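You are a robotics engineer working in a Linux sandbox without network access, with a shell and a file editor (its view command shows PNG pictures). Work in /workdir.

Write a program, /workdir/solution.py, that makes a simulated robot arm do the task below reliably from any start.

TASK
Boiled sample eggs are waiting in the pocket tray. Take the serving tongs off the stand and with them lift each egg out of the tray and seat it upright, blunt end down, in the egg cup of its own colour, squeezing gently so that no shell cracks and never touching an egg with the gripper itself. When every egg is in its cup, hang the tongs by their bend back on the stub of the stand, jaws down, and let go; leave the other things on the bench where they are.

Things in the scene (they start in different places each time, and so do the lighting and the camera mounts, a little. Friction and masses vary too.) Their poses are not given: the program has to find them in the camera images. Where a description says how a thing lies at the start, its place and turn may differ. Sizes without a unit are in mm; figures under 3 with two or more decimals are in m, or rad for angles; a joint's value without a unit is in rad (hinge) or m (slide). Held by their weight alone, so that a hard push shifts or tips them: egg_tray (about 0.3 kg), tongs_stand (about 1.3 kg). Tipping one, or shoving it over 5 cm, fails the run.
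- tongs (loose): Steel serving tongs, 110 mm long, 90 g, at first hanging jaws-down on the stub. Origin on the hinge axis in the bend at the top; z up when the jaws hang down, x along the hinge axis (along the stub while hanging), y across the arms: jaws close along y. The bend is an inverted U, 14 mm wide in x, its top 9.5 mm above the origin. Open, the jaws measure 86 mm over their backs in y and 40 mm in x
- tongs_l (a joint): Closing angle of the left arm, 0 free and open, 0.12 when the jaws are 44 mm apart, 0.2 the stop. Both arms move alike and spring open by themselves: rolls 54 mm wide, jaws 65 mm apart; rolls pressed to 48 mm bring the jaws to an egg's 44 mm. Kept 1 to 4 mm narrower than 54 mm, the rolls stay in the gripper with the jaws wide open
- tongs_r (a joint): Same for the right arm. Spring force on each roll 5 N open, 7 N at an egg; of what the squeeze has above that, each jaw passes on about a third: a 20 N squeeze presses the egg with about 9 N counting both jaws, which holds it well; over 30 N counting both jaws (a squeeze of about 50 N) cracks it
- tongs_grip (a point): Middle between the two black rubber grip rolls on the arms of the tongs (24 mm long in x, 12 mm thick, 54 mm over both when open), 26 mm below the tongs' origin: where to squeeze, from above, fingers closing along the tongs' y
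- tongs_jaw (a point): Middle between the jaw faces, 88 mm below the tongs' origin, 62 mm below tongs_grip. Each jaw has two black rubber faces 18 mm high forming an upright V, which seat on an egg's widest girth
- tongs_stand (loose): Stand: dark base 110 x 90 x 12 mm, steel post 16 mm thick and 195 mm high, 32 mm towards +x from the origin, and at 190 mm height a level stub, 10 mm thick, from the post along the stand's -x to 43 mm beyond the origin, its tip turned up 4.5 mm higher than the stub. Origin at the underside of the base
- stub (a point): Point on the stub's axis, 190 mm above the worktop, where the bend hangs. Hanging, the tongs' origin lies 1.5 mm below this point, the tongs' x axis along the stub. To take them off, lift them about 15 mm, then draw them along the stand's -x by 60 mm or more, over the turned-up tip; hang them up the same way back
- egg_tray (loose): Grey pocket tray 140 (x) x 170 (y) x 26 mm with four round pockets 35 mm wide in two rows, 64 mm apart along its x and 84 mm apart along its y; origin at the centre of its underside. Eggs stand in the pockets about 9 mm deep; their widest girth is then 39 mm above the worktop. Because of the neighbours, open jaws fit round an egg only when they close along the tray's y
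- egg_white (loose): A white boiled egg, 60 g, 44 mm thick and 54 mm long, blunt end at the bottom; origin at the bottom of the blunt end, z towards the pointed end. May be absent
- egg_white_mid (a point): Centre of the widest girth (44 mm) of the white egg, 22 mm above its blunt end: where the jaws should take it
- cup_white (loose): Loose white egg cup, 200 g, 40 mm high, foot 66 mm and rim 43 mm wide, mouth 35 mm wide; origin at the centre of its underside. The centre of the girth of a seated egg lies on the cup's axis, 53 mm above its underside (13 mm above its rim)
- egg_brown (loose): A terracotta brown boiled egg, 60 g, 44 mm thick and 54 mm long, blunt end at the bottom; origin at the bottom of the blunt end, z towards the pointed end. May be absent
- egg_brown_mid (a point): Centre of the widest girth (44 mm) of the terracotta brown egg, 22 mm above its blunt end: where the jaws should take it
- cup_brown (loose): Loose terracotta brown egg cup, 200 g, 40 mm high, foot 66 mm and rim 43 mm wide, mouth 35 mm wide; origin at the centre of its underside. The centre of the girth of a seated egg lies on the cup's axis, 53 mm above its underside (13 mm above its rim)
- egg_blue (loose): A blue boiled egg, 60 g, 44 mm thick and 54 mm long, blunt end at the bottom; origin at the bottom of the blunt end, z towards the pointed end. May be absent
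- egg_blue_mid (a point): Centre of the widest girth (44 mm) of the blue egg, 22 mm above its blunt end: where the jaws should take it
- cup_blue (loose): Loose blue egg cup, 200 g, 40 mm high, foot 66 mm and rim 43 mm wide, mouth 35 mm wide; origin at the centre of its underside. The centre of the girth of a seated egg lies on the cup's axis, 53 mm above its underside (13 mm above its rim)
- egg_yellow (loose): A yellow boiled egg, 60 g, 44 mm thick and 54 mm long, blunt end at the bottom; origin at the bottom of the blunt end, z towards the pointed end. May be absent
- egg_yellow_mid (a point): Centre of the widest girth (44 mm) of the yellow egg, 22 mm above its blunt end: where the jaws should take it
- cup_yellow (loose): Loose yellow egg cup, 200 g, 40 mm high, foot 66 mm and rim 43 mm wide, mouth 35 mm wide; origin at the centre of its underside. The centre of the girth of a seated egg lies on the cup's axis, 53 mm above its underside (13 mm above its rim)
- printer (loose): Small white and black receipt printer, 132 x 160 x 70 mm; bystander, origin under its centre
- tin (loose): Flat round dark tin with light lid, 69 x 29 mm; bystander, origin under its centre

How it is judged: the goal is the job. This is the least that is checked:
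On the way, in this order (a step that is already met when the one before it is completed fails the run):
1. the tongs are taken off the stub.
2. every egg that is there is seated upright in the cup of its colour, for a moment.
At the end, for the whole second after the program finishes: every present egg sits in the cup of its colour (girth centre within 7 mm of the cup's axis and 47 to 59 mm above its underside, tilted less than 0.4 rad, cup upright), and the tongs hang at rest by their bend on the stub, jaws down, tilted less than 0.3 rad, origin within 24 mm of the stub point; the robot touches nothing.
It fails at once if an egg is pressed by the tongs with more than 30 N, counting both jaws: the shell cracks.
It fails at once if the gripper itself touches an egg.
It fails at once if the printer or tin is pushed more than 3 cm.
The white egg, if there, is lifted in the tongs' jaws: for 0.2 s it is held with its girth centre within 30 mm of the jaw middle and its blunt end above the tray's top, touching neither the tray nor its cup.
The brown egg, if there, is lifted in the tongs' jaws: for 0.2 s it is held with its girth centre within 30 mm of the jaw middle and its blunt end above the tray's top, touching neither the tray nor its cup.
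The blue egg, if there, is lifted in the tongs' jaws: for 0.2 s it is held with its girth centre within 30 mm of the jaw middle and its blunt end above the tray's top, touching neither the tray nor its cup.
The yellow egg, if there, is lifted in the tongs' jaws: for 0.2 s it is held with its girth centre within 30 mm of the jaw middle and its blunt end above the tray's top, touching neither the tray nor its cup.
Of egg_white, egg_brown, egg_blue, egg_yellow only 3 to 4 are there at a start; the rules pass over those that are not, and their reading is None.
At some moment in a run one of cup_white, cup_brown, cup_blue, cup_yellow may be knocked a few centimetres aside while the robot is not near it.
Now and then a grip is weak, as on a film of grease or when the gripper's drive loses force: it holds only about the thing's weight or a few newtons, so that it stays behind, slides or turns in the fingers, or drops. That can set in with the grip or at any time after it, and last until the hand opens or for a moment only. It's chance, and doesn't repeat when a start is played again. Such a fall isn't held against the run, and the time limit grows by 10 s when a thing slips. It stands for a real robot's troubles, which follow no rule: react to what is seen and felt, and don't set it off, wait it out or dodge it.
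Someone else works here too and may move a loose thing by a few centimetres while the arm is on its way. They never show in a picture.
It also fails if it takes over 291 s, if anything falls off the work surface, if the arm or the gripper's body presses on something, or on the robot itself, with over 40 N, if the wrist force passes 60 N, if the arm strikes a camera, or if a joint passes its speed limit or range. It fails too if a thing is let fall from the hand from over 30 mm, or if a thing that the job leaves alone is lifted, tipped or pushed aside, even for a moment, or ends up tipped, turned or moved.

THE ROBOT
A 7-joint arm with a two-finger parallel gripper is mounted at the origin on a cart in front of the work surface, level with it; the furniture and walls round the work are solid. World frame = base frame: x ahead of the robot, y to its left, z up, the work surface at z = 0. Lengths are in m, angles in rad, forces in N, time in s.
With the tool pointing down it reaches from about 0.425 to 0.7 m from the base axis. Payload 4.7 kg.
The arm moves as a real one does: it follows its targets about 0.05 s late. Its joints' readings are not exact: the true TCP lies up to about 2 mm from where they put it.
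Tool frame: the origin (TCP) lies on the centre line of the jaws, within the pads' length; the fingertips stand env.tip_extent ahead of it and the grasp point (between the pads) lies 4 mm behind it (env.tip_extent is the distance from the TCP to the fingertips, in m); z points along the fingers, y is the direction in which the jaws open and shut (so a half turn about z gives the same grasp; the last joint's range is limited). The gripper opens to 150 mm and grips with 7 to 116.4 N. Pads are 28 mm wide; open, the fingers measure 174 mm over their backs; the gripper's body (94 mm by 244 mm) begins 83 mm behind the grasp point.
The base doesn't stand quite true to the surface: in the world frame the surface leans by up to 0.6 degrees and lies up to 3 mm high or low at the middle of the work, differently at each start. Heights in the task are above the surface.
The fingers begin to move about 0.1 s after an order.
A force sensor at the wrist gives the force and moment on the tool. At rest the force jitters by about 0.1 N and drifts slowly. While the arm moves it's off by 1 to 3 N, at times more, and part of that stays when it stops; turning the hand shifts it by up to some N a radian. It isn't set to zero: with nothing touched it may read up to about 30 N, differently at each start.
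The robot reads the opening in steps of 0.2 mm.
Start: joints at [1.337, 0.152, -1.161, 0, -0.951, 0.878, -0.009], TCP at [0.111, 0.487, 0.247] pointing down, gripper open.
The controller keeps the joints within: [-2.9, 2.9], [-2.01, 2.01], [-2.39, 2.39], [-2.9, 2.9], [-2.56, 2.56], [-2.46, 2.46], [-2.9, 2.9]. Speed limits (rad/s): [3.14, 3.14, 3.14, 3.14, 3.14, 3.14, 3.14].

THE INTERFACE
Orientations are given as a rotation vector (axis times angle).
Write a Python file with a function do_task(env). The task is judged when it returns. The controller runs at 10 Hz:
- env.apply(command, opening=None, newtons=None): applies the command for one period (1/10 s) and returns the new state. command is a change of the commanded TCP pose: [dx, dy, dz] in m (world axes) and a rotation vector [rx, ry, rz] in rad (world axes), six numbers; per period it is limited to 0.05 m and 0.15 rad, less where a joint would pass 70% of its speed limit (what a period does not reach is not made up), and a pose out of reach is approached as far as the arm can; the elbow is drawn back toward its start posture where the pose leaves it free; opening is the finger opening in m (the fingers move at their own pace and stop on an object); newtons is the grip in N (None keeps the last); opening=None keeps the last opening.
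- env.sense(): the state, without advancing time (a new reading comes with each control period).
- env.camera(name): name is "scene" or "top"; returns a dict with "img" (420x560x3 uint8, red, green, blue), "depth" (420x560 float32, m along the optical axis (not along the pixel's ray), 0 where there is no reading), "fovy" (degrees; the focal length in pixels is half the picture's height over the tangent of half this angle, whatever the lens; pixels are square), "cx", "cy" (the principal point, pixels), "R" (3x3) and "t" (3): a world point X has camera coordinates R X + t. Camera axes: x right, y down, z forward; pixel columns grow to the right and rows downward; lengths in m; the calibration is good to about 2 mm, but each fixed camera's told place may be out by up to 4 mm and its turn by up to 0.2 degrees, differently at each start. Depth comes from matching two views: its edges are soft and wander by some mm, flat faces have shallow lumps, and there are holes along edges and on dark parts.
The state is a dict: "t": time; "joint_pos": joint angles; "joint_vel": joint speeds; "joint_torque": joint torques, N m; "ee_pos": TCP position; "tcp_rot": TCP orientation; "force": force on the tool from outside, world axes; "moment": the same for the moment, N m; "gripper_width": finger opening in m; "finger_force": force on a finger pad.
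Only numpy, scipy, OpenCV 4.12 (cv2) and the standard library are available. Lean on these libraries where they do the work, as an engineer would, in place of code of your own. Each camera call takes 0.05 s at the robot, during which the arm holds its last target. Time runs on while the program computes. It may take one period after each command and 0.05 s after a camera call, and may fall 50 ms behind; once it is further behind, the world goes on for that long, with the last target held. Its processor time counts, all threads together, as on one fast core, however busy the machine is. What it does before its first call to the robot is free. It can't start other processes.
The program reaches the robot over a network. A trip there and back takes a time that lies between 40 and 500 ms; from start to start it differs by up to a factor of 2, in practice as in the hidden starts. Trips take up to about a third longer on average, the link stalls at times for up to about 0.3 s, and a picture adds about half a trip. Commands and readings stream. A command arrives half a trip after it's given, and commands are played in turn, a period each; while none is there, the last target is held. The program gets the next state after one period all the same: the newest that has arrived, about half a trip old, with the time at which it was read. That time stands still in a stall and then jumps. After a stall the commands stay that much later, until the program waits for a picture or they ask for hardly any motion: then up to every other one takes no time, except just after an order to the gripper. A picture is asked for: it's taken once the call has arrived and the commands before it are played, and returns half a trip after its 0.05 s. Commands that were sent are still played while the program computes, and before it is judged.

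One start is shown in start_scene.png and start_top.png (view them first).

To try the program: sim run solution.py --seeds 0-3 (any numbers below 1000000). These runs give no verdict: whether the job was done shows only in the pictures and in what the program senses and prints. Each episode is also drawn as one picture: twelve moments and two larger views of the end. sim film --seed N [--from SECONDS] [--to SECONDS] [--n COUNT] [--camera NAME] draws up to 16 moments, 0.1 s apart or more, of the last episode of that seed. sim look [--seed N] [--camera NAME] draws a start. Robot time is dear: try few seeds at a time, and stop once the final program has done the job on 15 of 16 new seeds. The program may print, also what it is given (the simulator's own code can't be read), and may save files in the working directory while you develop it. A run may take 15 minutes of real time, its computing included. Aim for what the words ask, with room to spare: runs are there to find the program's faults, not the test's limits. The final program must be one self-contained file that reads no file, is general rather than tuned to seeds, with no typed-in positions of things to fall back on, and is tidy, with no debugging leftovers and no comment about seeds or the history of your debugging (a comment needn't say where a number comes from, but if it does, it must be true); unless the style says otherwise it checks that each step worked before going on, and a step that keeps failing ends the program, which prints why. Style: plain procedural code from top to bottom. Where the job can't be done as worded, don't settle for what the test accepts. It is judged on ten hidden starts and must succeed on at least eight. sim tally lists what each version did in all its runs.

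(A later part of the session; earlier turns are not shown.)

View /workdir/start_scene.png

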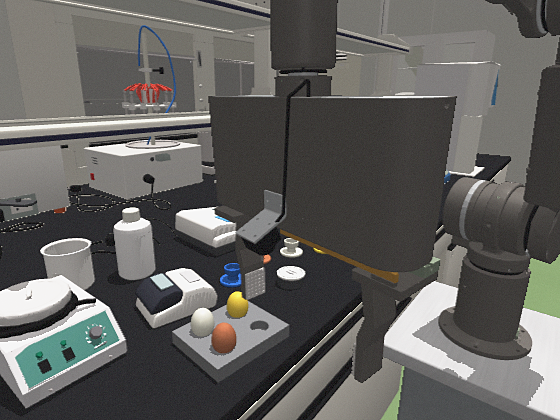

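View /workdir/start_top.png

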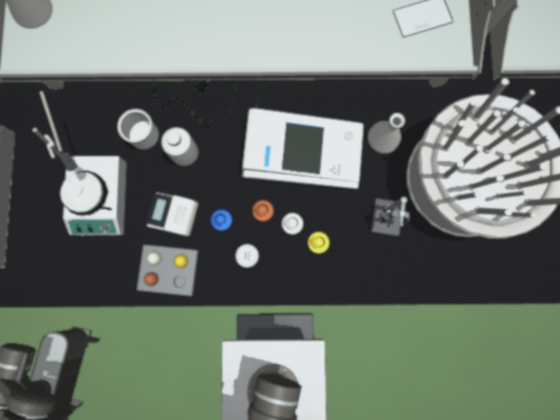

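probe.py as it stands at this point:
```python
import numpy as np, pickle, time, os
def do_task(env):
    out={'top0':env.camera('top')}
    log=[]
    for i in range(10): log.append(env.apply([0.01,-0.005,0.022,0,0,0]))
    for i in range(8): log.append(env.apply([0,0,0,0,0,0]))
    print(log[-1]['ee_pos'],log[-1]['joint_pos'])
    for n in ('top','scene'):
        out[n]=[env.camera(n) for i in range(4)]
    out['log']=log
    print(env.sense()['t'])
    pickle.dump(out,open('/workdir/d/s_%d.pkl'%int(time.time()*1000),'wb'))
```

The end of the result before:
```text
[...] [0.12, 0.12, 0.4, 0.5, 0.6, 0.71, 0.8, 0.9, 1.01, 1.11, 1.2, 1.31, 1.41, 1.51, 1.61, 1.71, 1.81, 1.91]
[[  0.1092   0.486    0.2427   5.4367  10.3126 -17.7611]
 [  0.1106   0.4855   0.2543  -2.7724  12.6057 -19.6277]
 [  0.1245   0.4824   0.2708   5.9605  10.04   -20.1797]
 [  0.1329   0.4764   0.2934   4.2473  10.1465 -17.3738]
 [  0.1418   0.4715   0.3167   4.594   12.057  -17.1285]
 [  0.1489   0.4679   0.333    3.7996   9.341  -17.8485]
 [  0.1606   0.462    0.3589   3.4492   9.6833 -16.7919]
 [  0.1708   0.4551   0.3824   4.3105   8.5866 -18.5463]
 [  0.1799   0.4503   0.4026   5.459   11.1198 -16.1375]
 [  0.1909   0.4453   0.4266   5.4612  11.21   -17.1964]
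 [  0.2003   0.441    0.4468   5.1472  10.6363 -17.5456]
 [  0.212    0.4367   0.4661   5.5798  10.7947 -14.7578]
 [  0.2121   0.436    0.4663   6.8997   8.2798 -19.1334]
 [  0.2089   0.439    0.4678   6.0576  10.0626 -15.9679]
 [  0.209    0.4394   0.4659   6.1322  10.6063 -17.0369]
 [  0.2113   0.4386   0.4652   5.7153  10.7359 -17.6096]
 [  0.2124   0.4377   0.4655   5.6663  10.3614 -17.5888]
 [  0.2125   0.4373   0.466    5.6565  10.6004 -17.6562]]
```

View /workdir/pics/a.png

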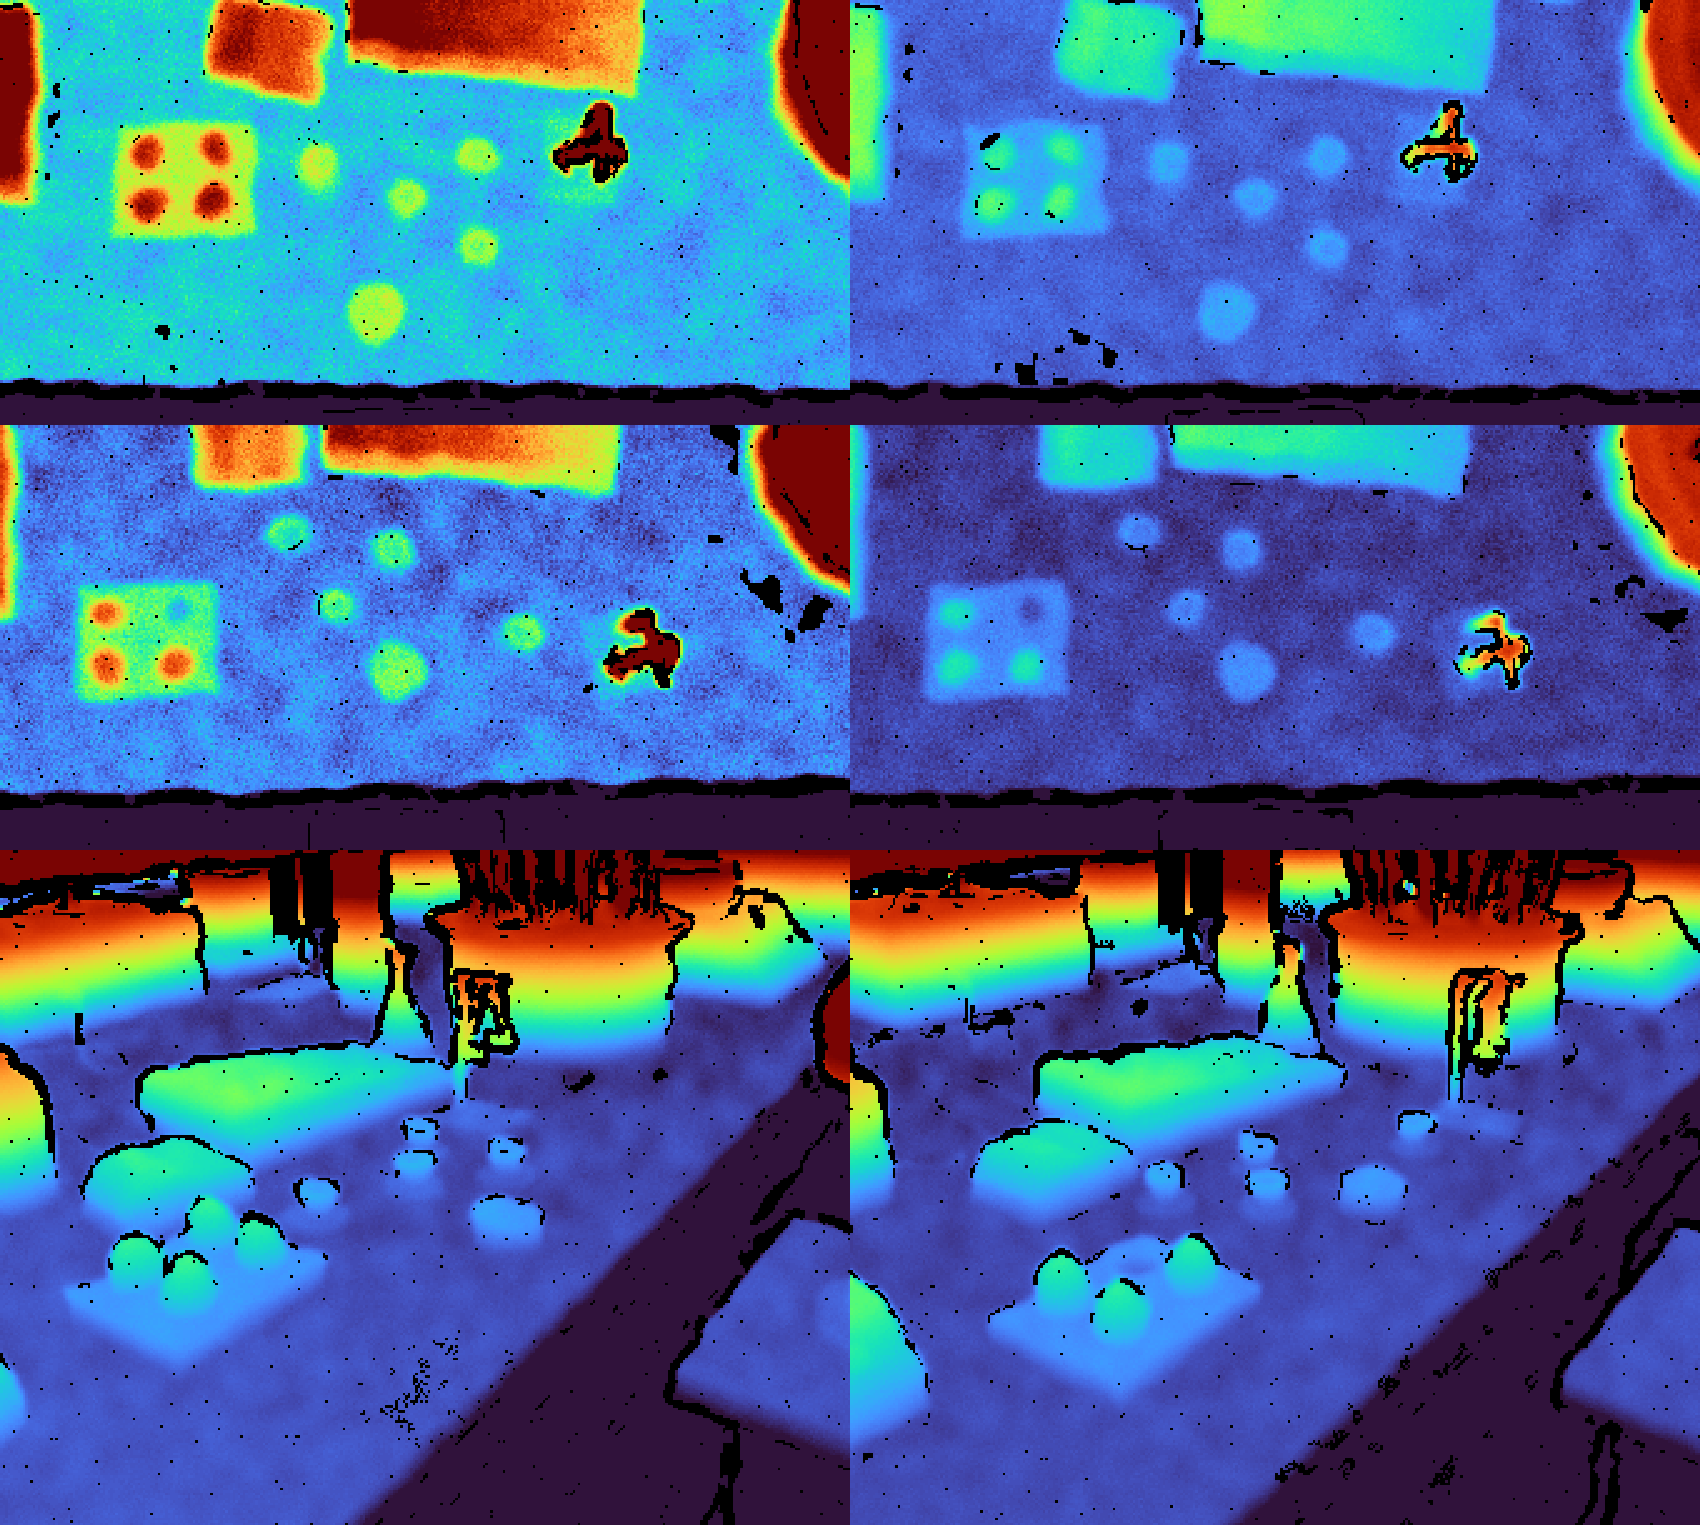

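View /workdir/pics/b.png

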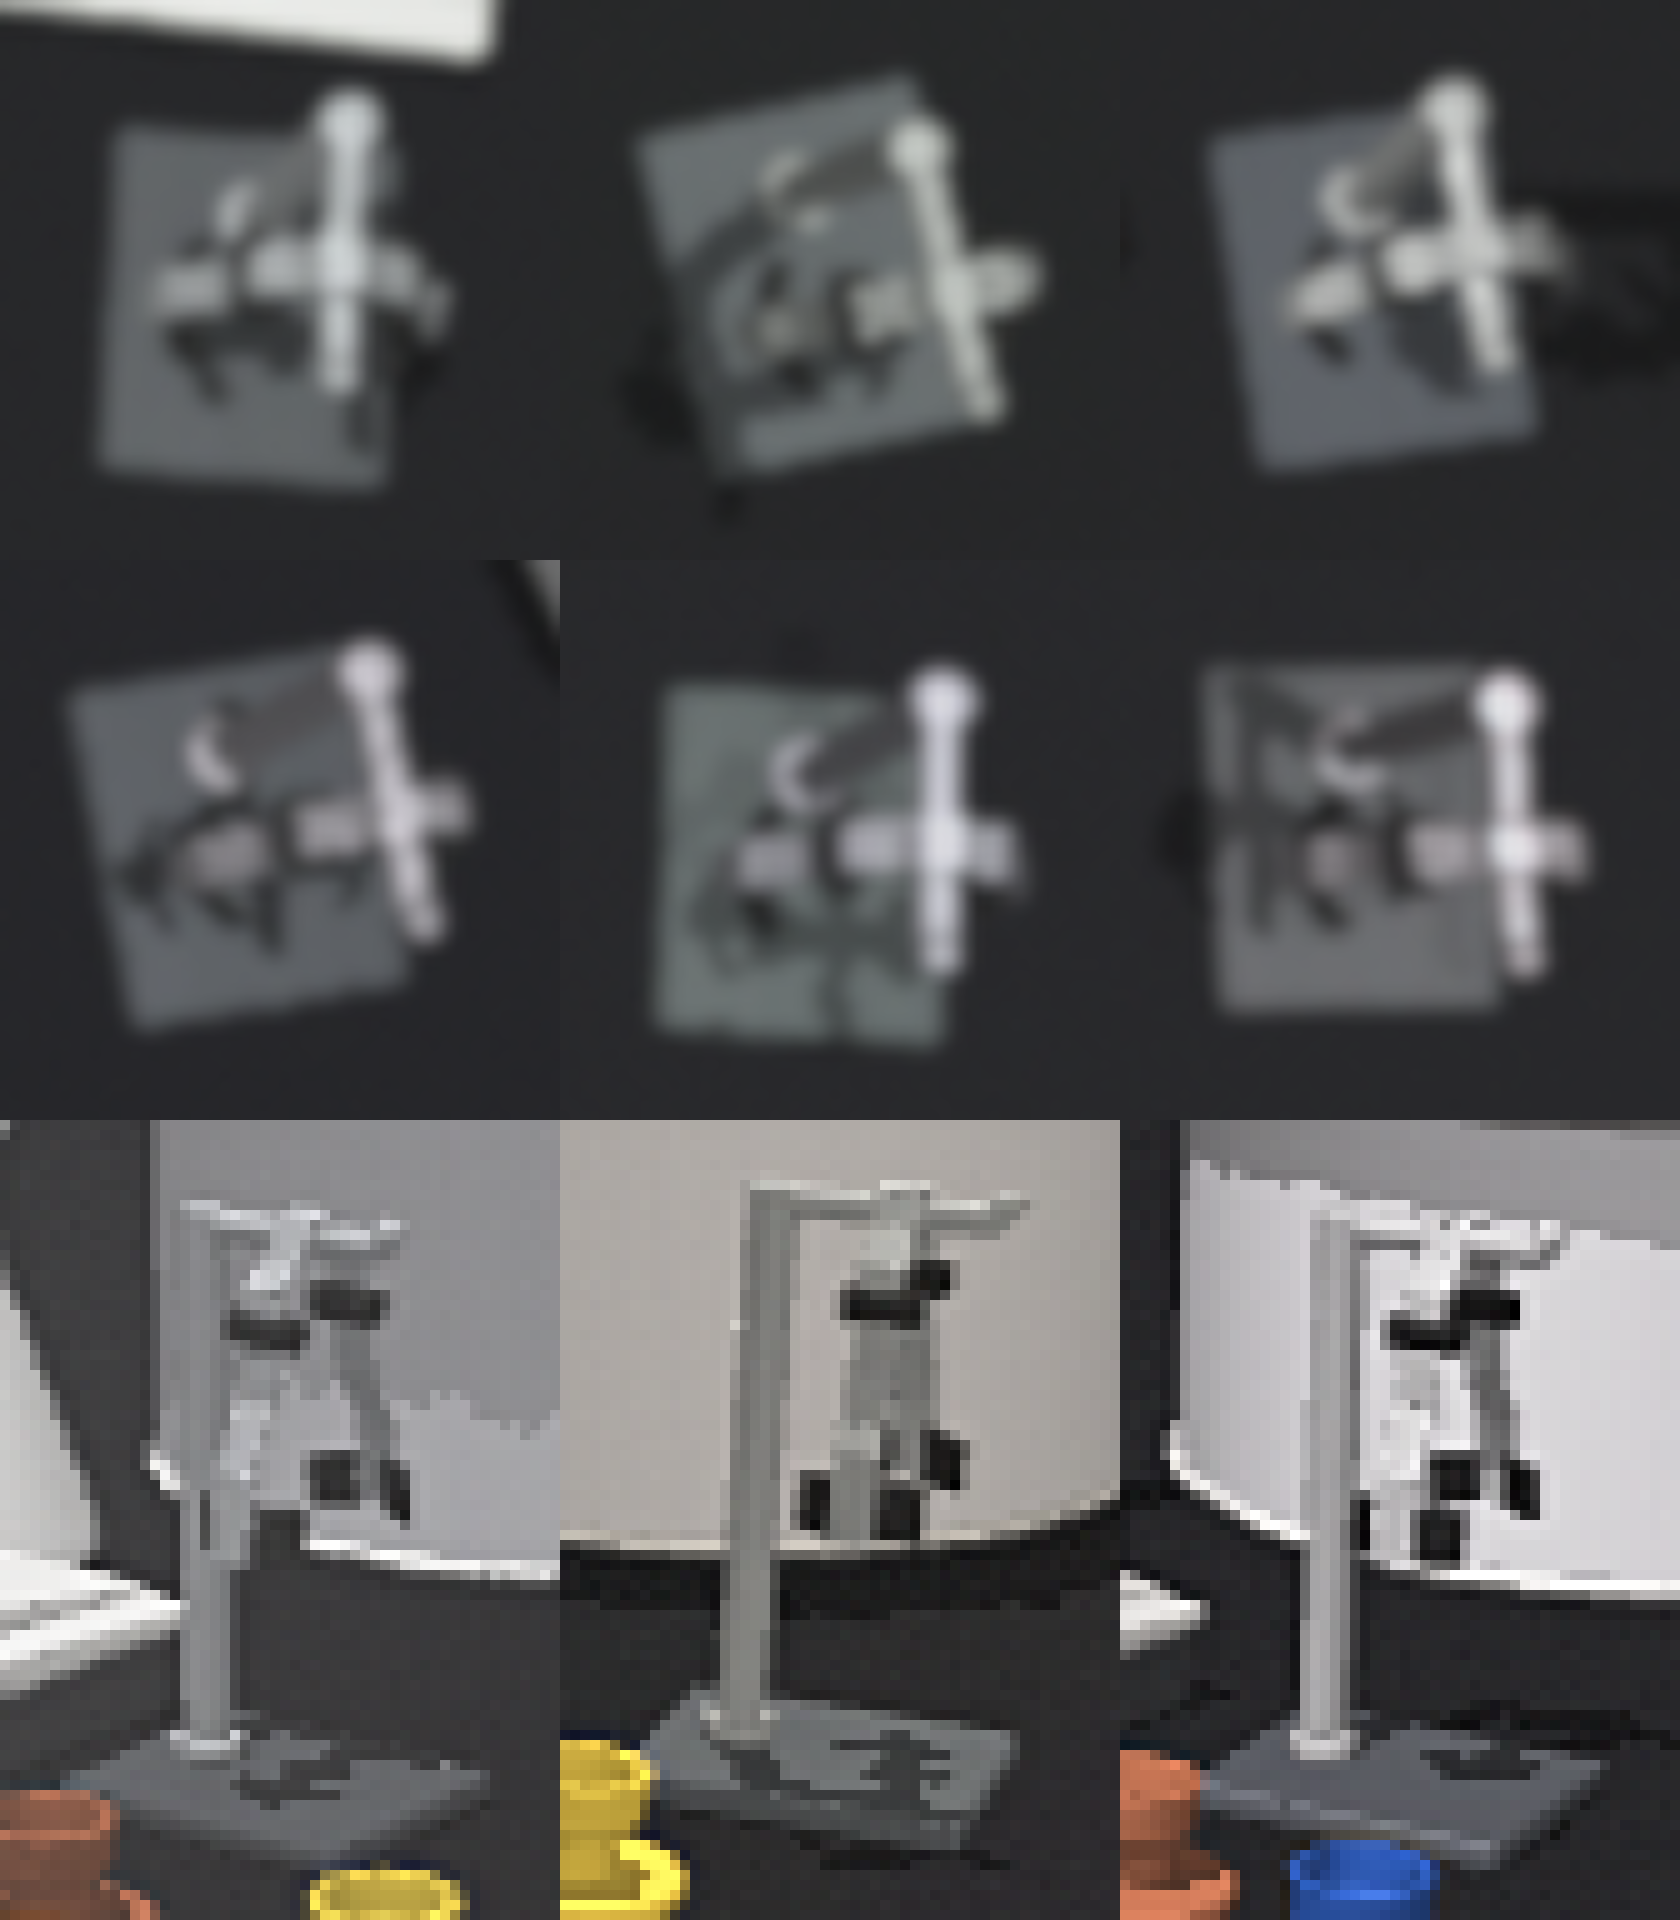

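```bash
cd /workdir; cat > probe.py <<'E'
import numpy as np, pickle, time, os
from scipy.spatial.transform import Rotation as Rot
def down(yaw,tilt=0): return Rot.from_euler('z',yaw)*Rot.from_euler('y',np.pi+tilt)
def do_task(env):
    s=env.sense(); P=s['ee_pos'].copy(); R=Rot.from_rotvec(s['tcp_rot']); log=[]; shots=[]
    def move(p,r,v=0.25):
        nonlocal P,R
        d=np.array(p)-P; w=(r*R.inv()).as_rotvec()
        n=int(max(8,19*np.linalg.norm(d)/v/1.5,19*np.linalg.norm(w)/1.0))
        u=np.linspace(0,1,n+1); u=10*u**3-15*u**4+6*u**5
        for k in np.diff(u): log.append(env.apply(np.r_[d*k,w*k]))
        P=np.array(p);R=r
        for k in range(10): log.append(env.apply(np.zeros(6)))
        print(np.round([(l['ee_pos']-P)*1000 for l in log[-9::2]],1).tolist(),np.round((Rot.from_rotvec(log[-1]['tcp_rot'])*R.inv()).as_rotvec(),4),np.round(log[-1]['joint_pos'],2),np.round(log[-1]['force'],2))
        shots.append((log[-1],env.camera('top'),env.camera('scene')))
    move([.35,.38,.3],down(0.8))
    for p,y in [([.5,.25,.2],0),([.5,.25,.2],1.57),([.5,.0,.2],1.57),([.45,0,.2],0),([.5,0,.2],-1.57),([.45,-.15,.27],1.57)]:
        move(p,down(y))
    pickle.dump((log,shots),open('/workdir/d/hand.pkl','wb'))
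E
sim run probe.py --seeds 0
cat > v.py <<'E'
import pickle,cv2,numpy as np
log,sh=pickle.load(open('d/hand.pkl','rb'))
t=[cv2.resize(s[1]['img'][130:340,100:420,::-1],None,fx=2,fy=2,interpolation=cv2.INTER_CUBIC) for s in sh[1:]]
cv2.imwrite('pics/a.png',np.vstack([np.hstack(t[:3]),np.hstack(t[3:])]))
t=[cv2.resize(s[2]['img'][40:380,110:430,::-1],None,fx=2,fy=2,interpolation=cv2.INTER_CUBIC) for s in sh[1:]]
cv2.imwrite('pics/b.png',np.vstack([np.hstack(t[:3]),np.hstack(t[3:])]))
E
python3 v.py
```

View /workdir/pics/a.png

View /workdir/pics/b.png

```text
seed 0: ran (29.51 s)
  peaks (forces smoothed over 0.04 s; joint_speed as a share of its limit): {'wrist_N': 4.56, 'joint_speed': 0.38}
  printed:
    [[3.1, 0.2, 4.6], [2.6, 1.0, 4.2], [2.3, 1.5, 4.1], [2.2, 1.7, 4.1], [2.2, 1.7, 4.1]] [ 0.0056 -0.0112 -0.001 ] [ 0.82  0.22 -0.96 -0.   -0.94  1.01  0.02] [  5.88  10.54 -17.71]
    [[2.8, 0.0, 4.6], [2.9, 0.4, 4.4], [2.6, 1.2, 4.2], [2.2, 1.3, 3.8], [2.2, 1.3, 3.8]] [-0.005  -0.0113 -0.0012] [ 0.46  0.31 -1.09 -0.01 -0.87  0.87  0.46] [  5.39   9.74 -17.92]
    [[1.6, 1.6, 2.2], [1.5, 1.1, 2.3], [2.2, 1.4, 3.2], [2.3, 1.4, 3.5], [2.1, 1.3, 3.5]] [ 0.0108 -0.0034 -0.0011] [ 0.45  0.31 -1.09  0.01 -0.87  0.87 -1.12] [  5.12  10.37 -17.13]
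    [[2.2, -0.2, 5.0], [2.1, 1.6, 4.4], [2.0, 2.1, 4.2], [2.0, 2.1, 4.1], [2.0, 2.1, 4.1]] [ 0.0117 -0.0042 -0.0001] [-0.02  0.15 -1.26  0.01 -0.93  0.8  -1.58] [  4.87  10.57 -17.56]
    [[2.4, 1.6, 3.9], [2.4, 1.6, 3.9], [2.4, 1.6, 3.9], [2.3, 1.6, 3.9], [2.3, 1.6, 3.9]] [-0.0044 -0.0116 -0.0011] [-0.    0.01 -1.41 -0.   -0.98  0.74 -0.  ] [  5.75   9.65 -17.26]
    [[1.9, 1.4, 3.7], [2.1, 1.4, 3.9], [2.2, 1.4, 3.9], [2.2, 1.4, 3.9], [2.2, 1.4, 3.9]] [-0.0124  0.0044 -0.0005] [ 0.    0.16 -1.25 -0.01 -0.93  0.81  1.57] [  5.41   9.46 -16.94]
    [[2.3, 1.5, 3.9], [2.2, 1.5, 3.9], [2.2, 1.5, 3.9], [2.2, 1.5, 3.9], [2.2, 1.5, 3.9]] [ 0.0114 -0.0043 -0.0008] [-0.34  0.09 -1.16  0.01 -0.98  0.91 -1.9 ] [  5.16  10.39 -17.5 ]
seed 0 drawn, picture: /workdir/pics/film_8_0.png
1 run
```

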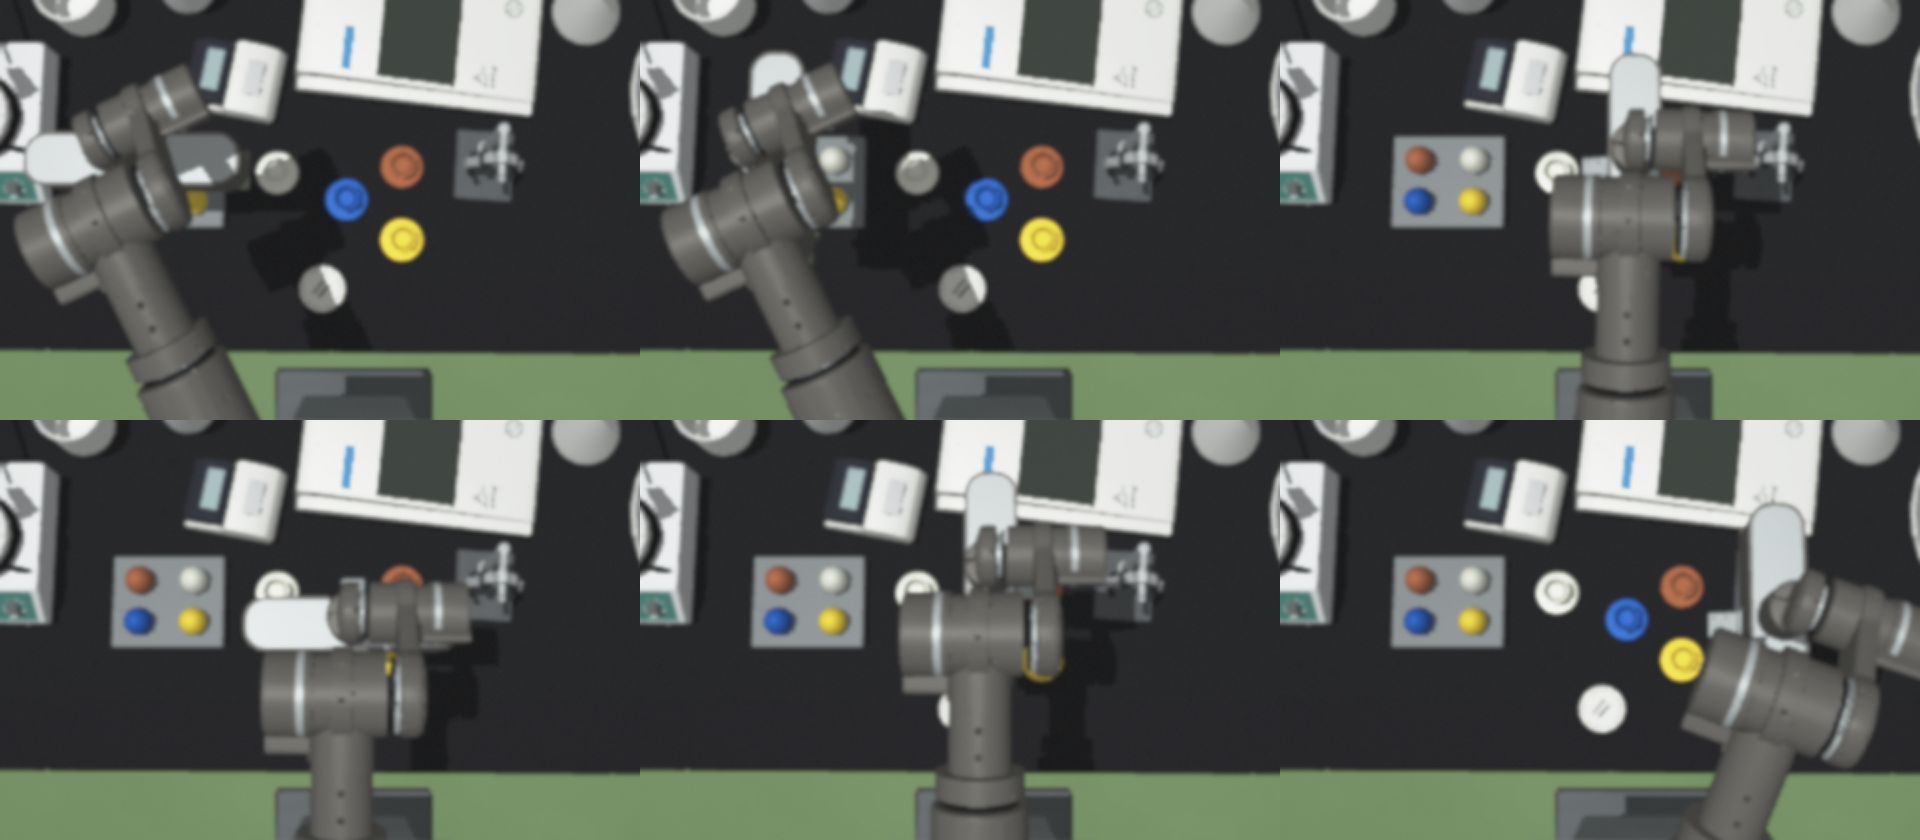

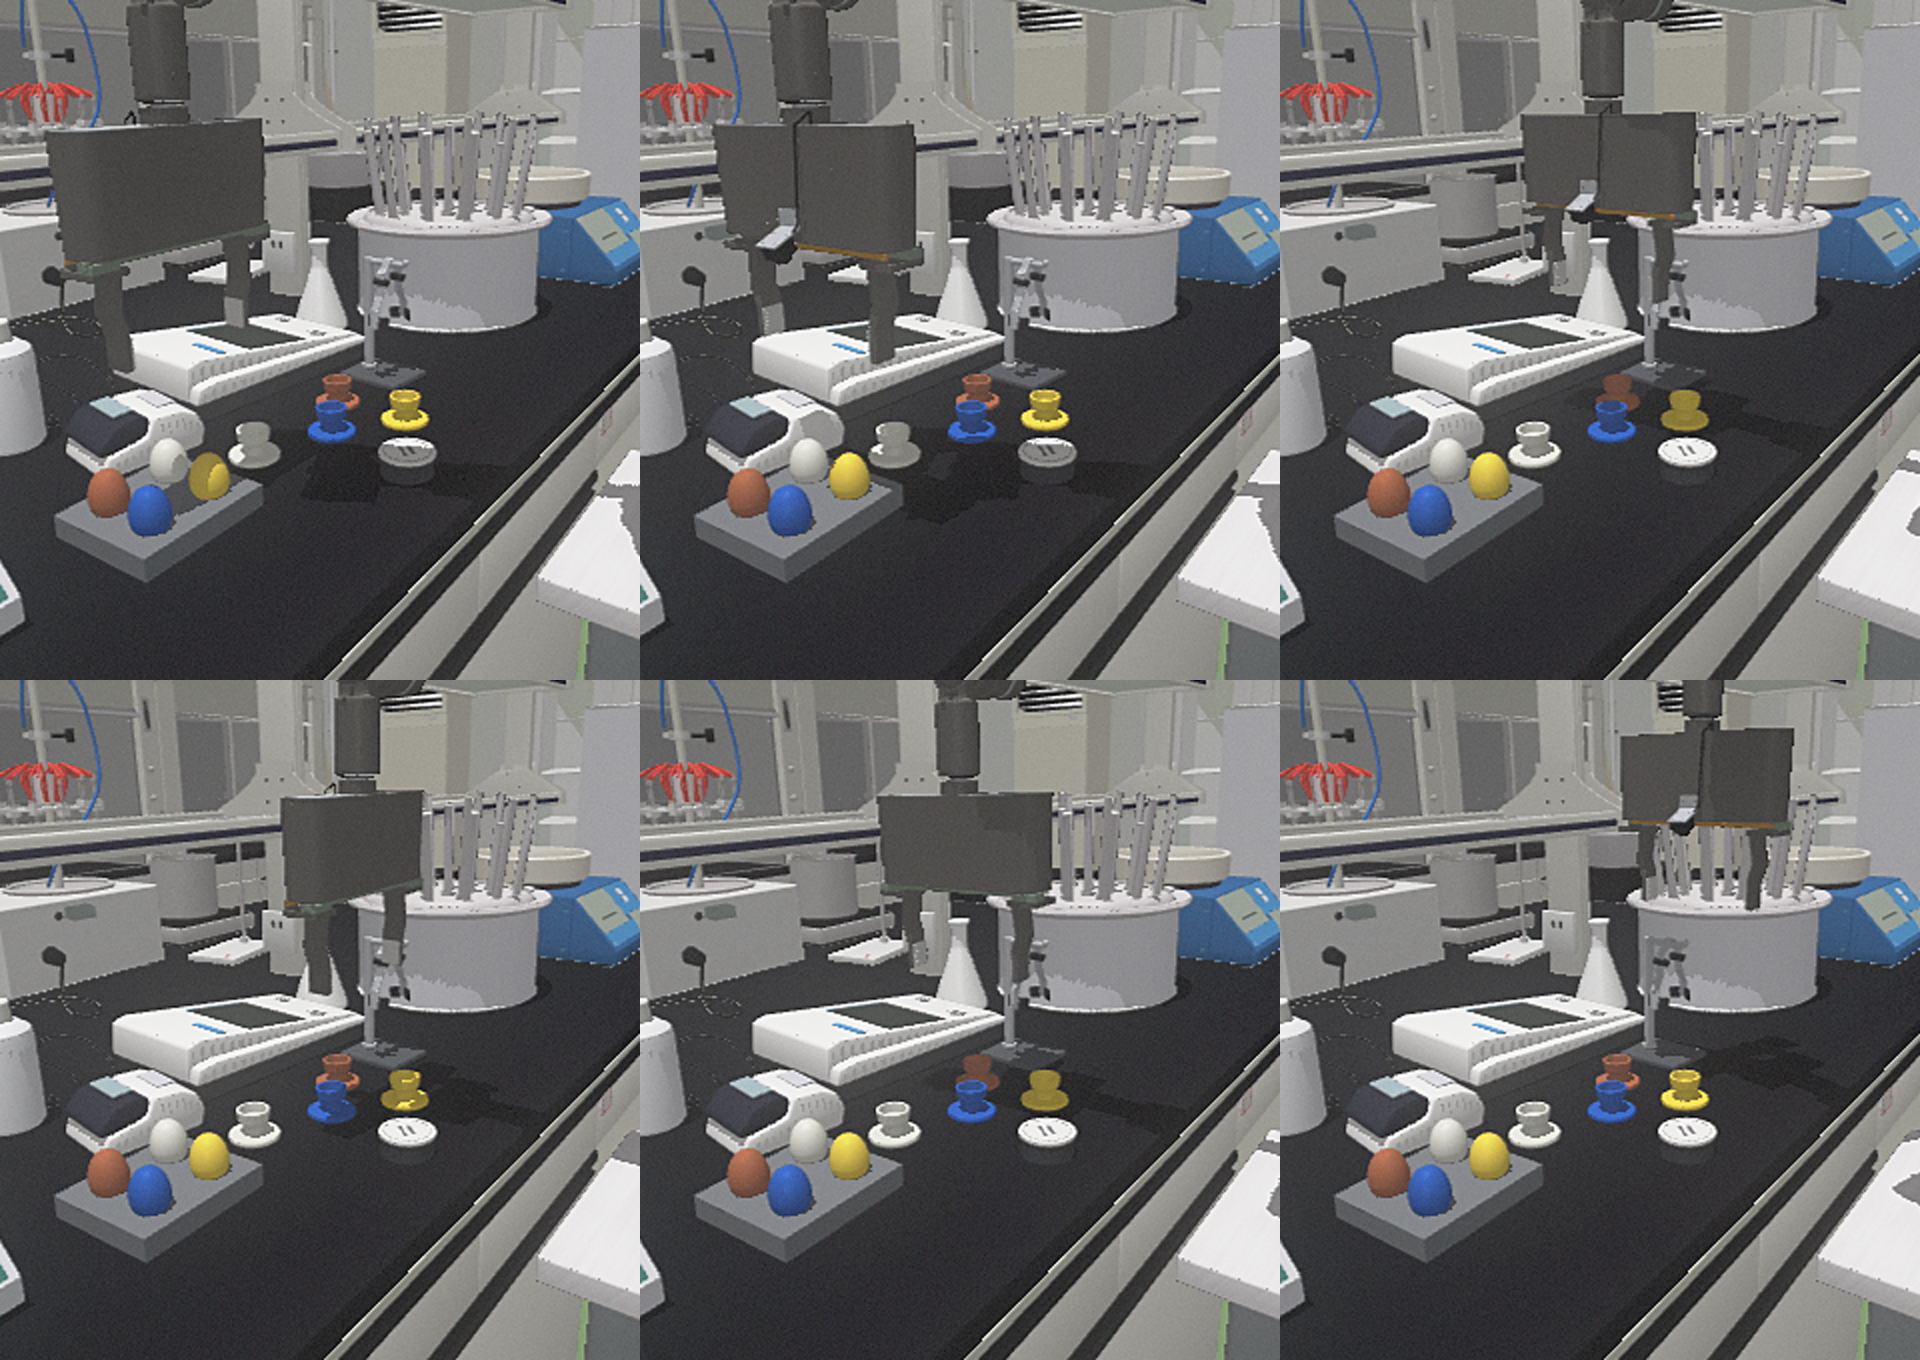

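```bash
cd /workdir; cat > u.py <<'E'
import pickle,cv2,numpy as np
from scipy import ndimage as ni
from scipy.spatial.transform import Rotation as Rot
np.set_printoptions(precision=2,suppress=True,linewidth=170)
def foc(c): return 210/np.tan(np.radians(c['fovy'])/2)
def cloud(c):
    h,w=c['depth'].shape; f=foc(c)
    u,v=np.meshgrid(np.arange(w),np.arange(h)); z=c['depth']
    P=np.dstack([(u-c['cx'])/f*z,(v-c['cy'])/f*z,z]); return (P-c['t'])@c['R']
def proj(c,X):
    p=X@c['R'].T+c['t']; return p[...,:2]/p[...,2:]*foc(c)+[c['cx'],c['cy']]
def plane(c):
    P=cloud(c).reshape(-1,3); m=(c['depth'].ravel()>0)&(P[:,0]>.38)&(P[:,0]<.75)&(abs(P[:,1])<.5)&(abs(P[:,2])<.025)&(c['img'].max(2).ravel()<70)
    P=P[m]; A=np.c_[P[:,0]-.55,P[:,1],np.ones(len(P))]; k=np.ones(len(P),bool)
    for i in range(4):
        w=np.linalg.lstsq(A[k],P[k,2],rcond=None)[0]; k=abs(A@w-P[:,2])<.007
    return w
E
cat > v.py <<'E'
from u import *
D=[pickle.load(open(f'd/start{i}.pkl','rb')) for i in range(6)]
for d in D:
    print('top',[ (plane(c)*1000).round(1).tolist() for c in d['top'][:3]],'scene',[(plane(c)*1000).round(1).tolist() for c in d['scene'][:3]])
    for n in ('top','scene'):
      z=[]
      for c in d[n][:3]:
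        P=cloud(c); m=(abs(P[...,0])<.13)&(abs(P[...,1])<.13)&(abs(P[...,2])<.04)&(c['img'].min(2)>120)&(c['depth']>0); z.append(np.median(P[m][:,2])*1000)
      print('  cart',n,np.array(z))
log,sh=pickle.load(open('d/hand.pkl','rb'))
t=[]
for s,c,sc in sh:
    R=Rot.from_rotvec(s['tcp_rot']); 
    P=R.inv().apply(cloud(c).reshape(-1,3)-s['ee_pos']); m=(abs(P[:,0])<.03)&(abs(P[:,1])>.06)&(abs(P[:,1])<.1)&(P[:,2]<-.15)&(P[:,2]>-.26)&(c['img'].min(2).ravel()>150)
    print(m.sum(),np.median(P[m,2]))
    x,y=np.meshgrid(np.arange(-.1,.1,.0005),np.arange(-.15,.15,.0005))
    X=R.apply(np.c_[x.ravel(),y.ravel(),np.full(x.size,-.215)])+s['ee_pos']; uv=proj(c,X).astype('f4').reshape(*x.shape,2)
    t.append(cv2.remap(c['img'][...,::-1],uv,None,cv2.INTER_CUBIC))
cv2.imwrite('pics/a.png',np.vstack([np.hstack(t[:4]),np.hstack(t[3:])]))
E
python3 v.py; for s in 10 11 12 13 14 15 16 17 18 19 20 21; do sim look --seed $s --camera top >/dev/null; done; ls pics
python3 -c "
import cv2,numpy as np,glob
t=[cv2.resize(cv2.imread(f)[130:330,90:460],None,fx=1.6,fy=1.6) for f in sorted(glob.glob('pics/look_[12][0-9]*.png'))]
cv2.imwrite('pics/b.png',np.vstack([np.hstack(t[i:i+3]) for i in (0,3,6,9)]))"
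```

View /workdir/pics/a.png

View /workdir/pics/b.png

```text
top [[4.4, 5.8, 5.7], [-0.1, 5.0, 5.5], [3.1, 5.9, 5.5]] scene [[-0.8, 9.8, -1.4], [-0.4, 10.2, -1.7], [-1.0, 10.2, -1.5]]
  cart top [5.97 6.39 5.26]
  cart scene [0.77 0.52 0.43]
top [[-13.2, 0.6, -5.5], [-8.6, 1.4, -5.9], [-13.1, 2.0, -5.7]] scene [[-5.4, 2.9, -3.0], [-6.5, 2.0, -2.8], [-8.2, 1.7, -2.9]]
  cart top [ 0.05 -0.36 -0.62]
  cart scene [1.02 1.03 1.05]
top [[1.8, 9.8, 4.4], [1.0, 8.8, 4.7], [4.3, 8.3, 4.5]] scene [[4.4, 9.3, -2.6], [4.7, 8.2, -2.2], [5.0, 9.8, -2.6]]
  cart top [4.02 3.48 3.83]
  cart scene [-3.9  -3.99 -4.01]
top [[10.9, -0.3, -0.3], [13.2, -0.3, -0.2], [10.6, -1.1, -0.5]] scene [[13.9, -1.5, -2.5], [13.1, -1.1, -2.5], [13.6, -1.1, -2.7]]
  cart top [-4.36 -4.81 -4.46]
  cart scene [-10.4  -10.64 -10.54]
top [[-6.0, -2.6, -7.4], [-3.8, -2.3, -7.2], [-4.5, -3.0, -7.2]] scene [[-5.7, -1.4, 2.9], [-7.3, -1.9, 3.1], [-4.6, -2.3, 3.2]]
  cart top [-3.03 -3.46 -3.01]
  cart scene [7.12 6.97 7.26]
top [[-3.8, 7.7, -3.0], [-2.8, 8.3, -2.6], [-3.6, 8.6, -2.7]] scene [[-1.6, 7.6, 0.7], [-1.7, 7.1, 1.2], [-3.7, 7.4, 0.9]]
  cart top [-1.61 -1.42 -2.11]
  cart scene [1.93 2.26 2.  ]
244 -0.21726845223120522
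454 -0.21770689364875345
130 -0.21846160138056298
354 -0.21654095672020301
415 -0.2175899282713312
368 -0.21700672442773428
449 -0.21659328287647142
a.png
b.png
film_2_0.png
film_3_1.png
film_4_2.png
film_5_3.png
film_6_4.png
film_7_5.png
film_8_0.png
look_1.png
look_10.png
look_11.png
look_12.png
look_13.png
look_14.png
look_15.png
look_2.png
look_3.png
look_4.png
look_5.png
look_6.png
look_7.png
look_8.png
look_9.png
Traceback (most recent call last):
  File "<string>", line 4, in <module>
    cv2.imwrite('pics/b.png',np.vstack([np.hstack(t[i:i+3]) for i in (0,3,6,9)]))
                                        ~~~~~~~~~^^^^^^^^^^
ValueError: need at least one array to concatenate
```

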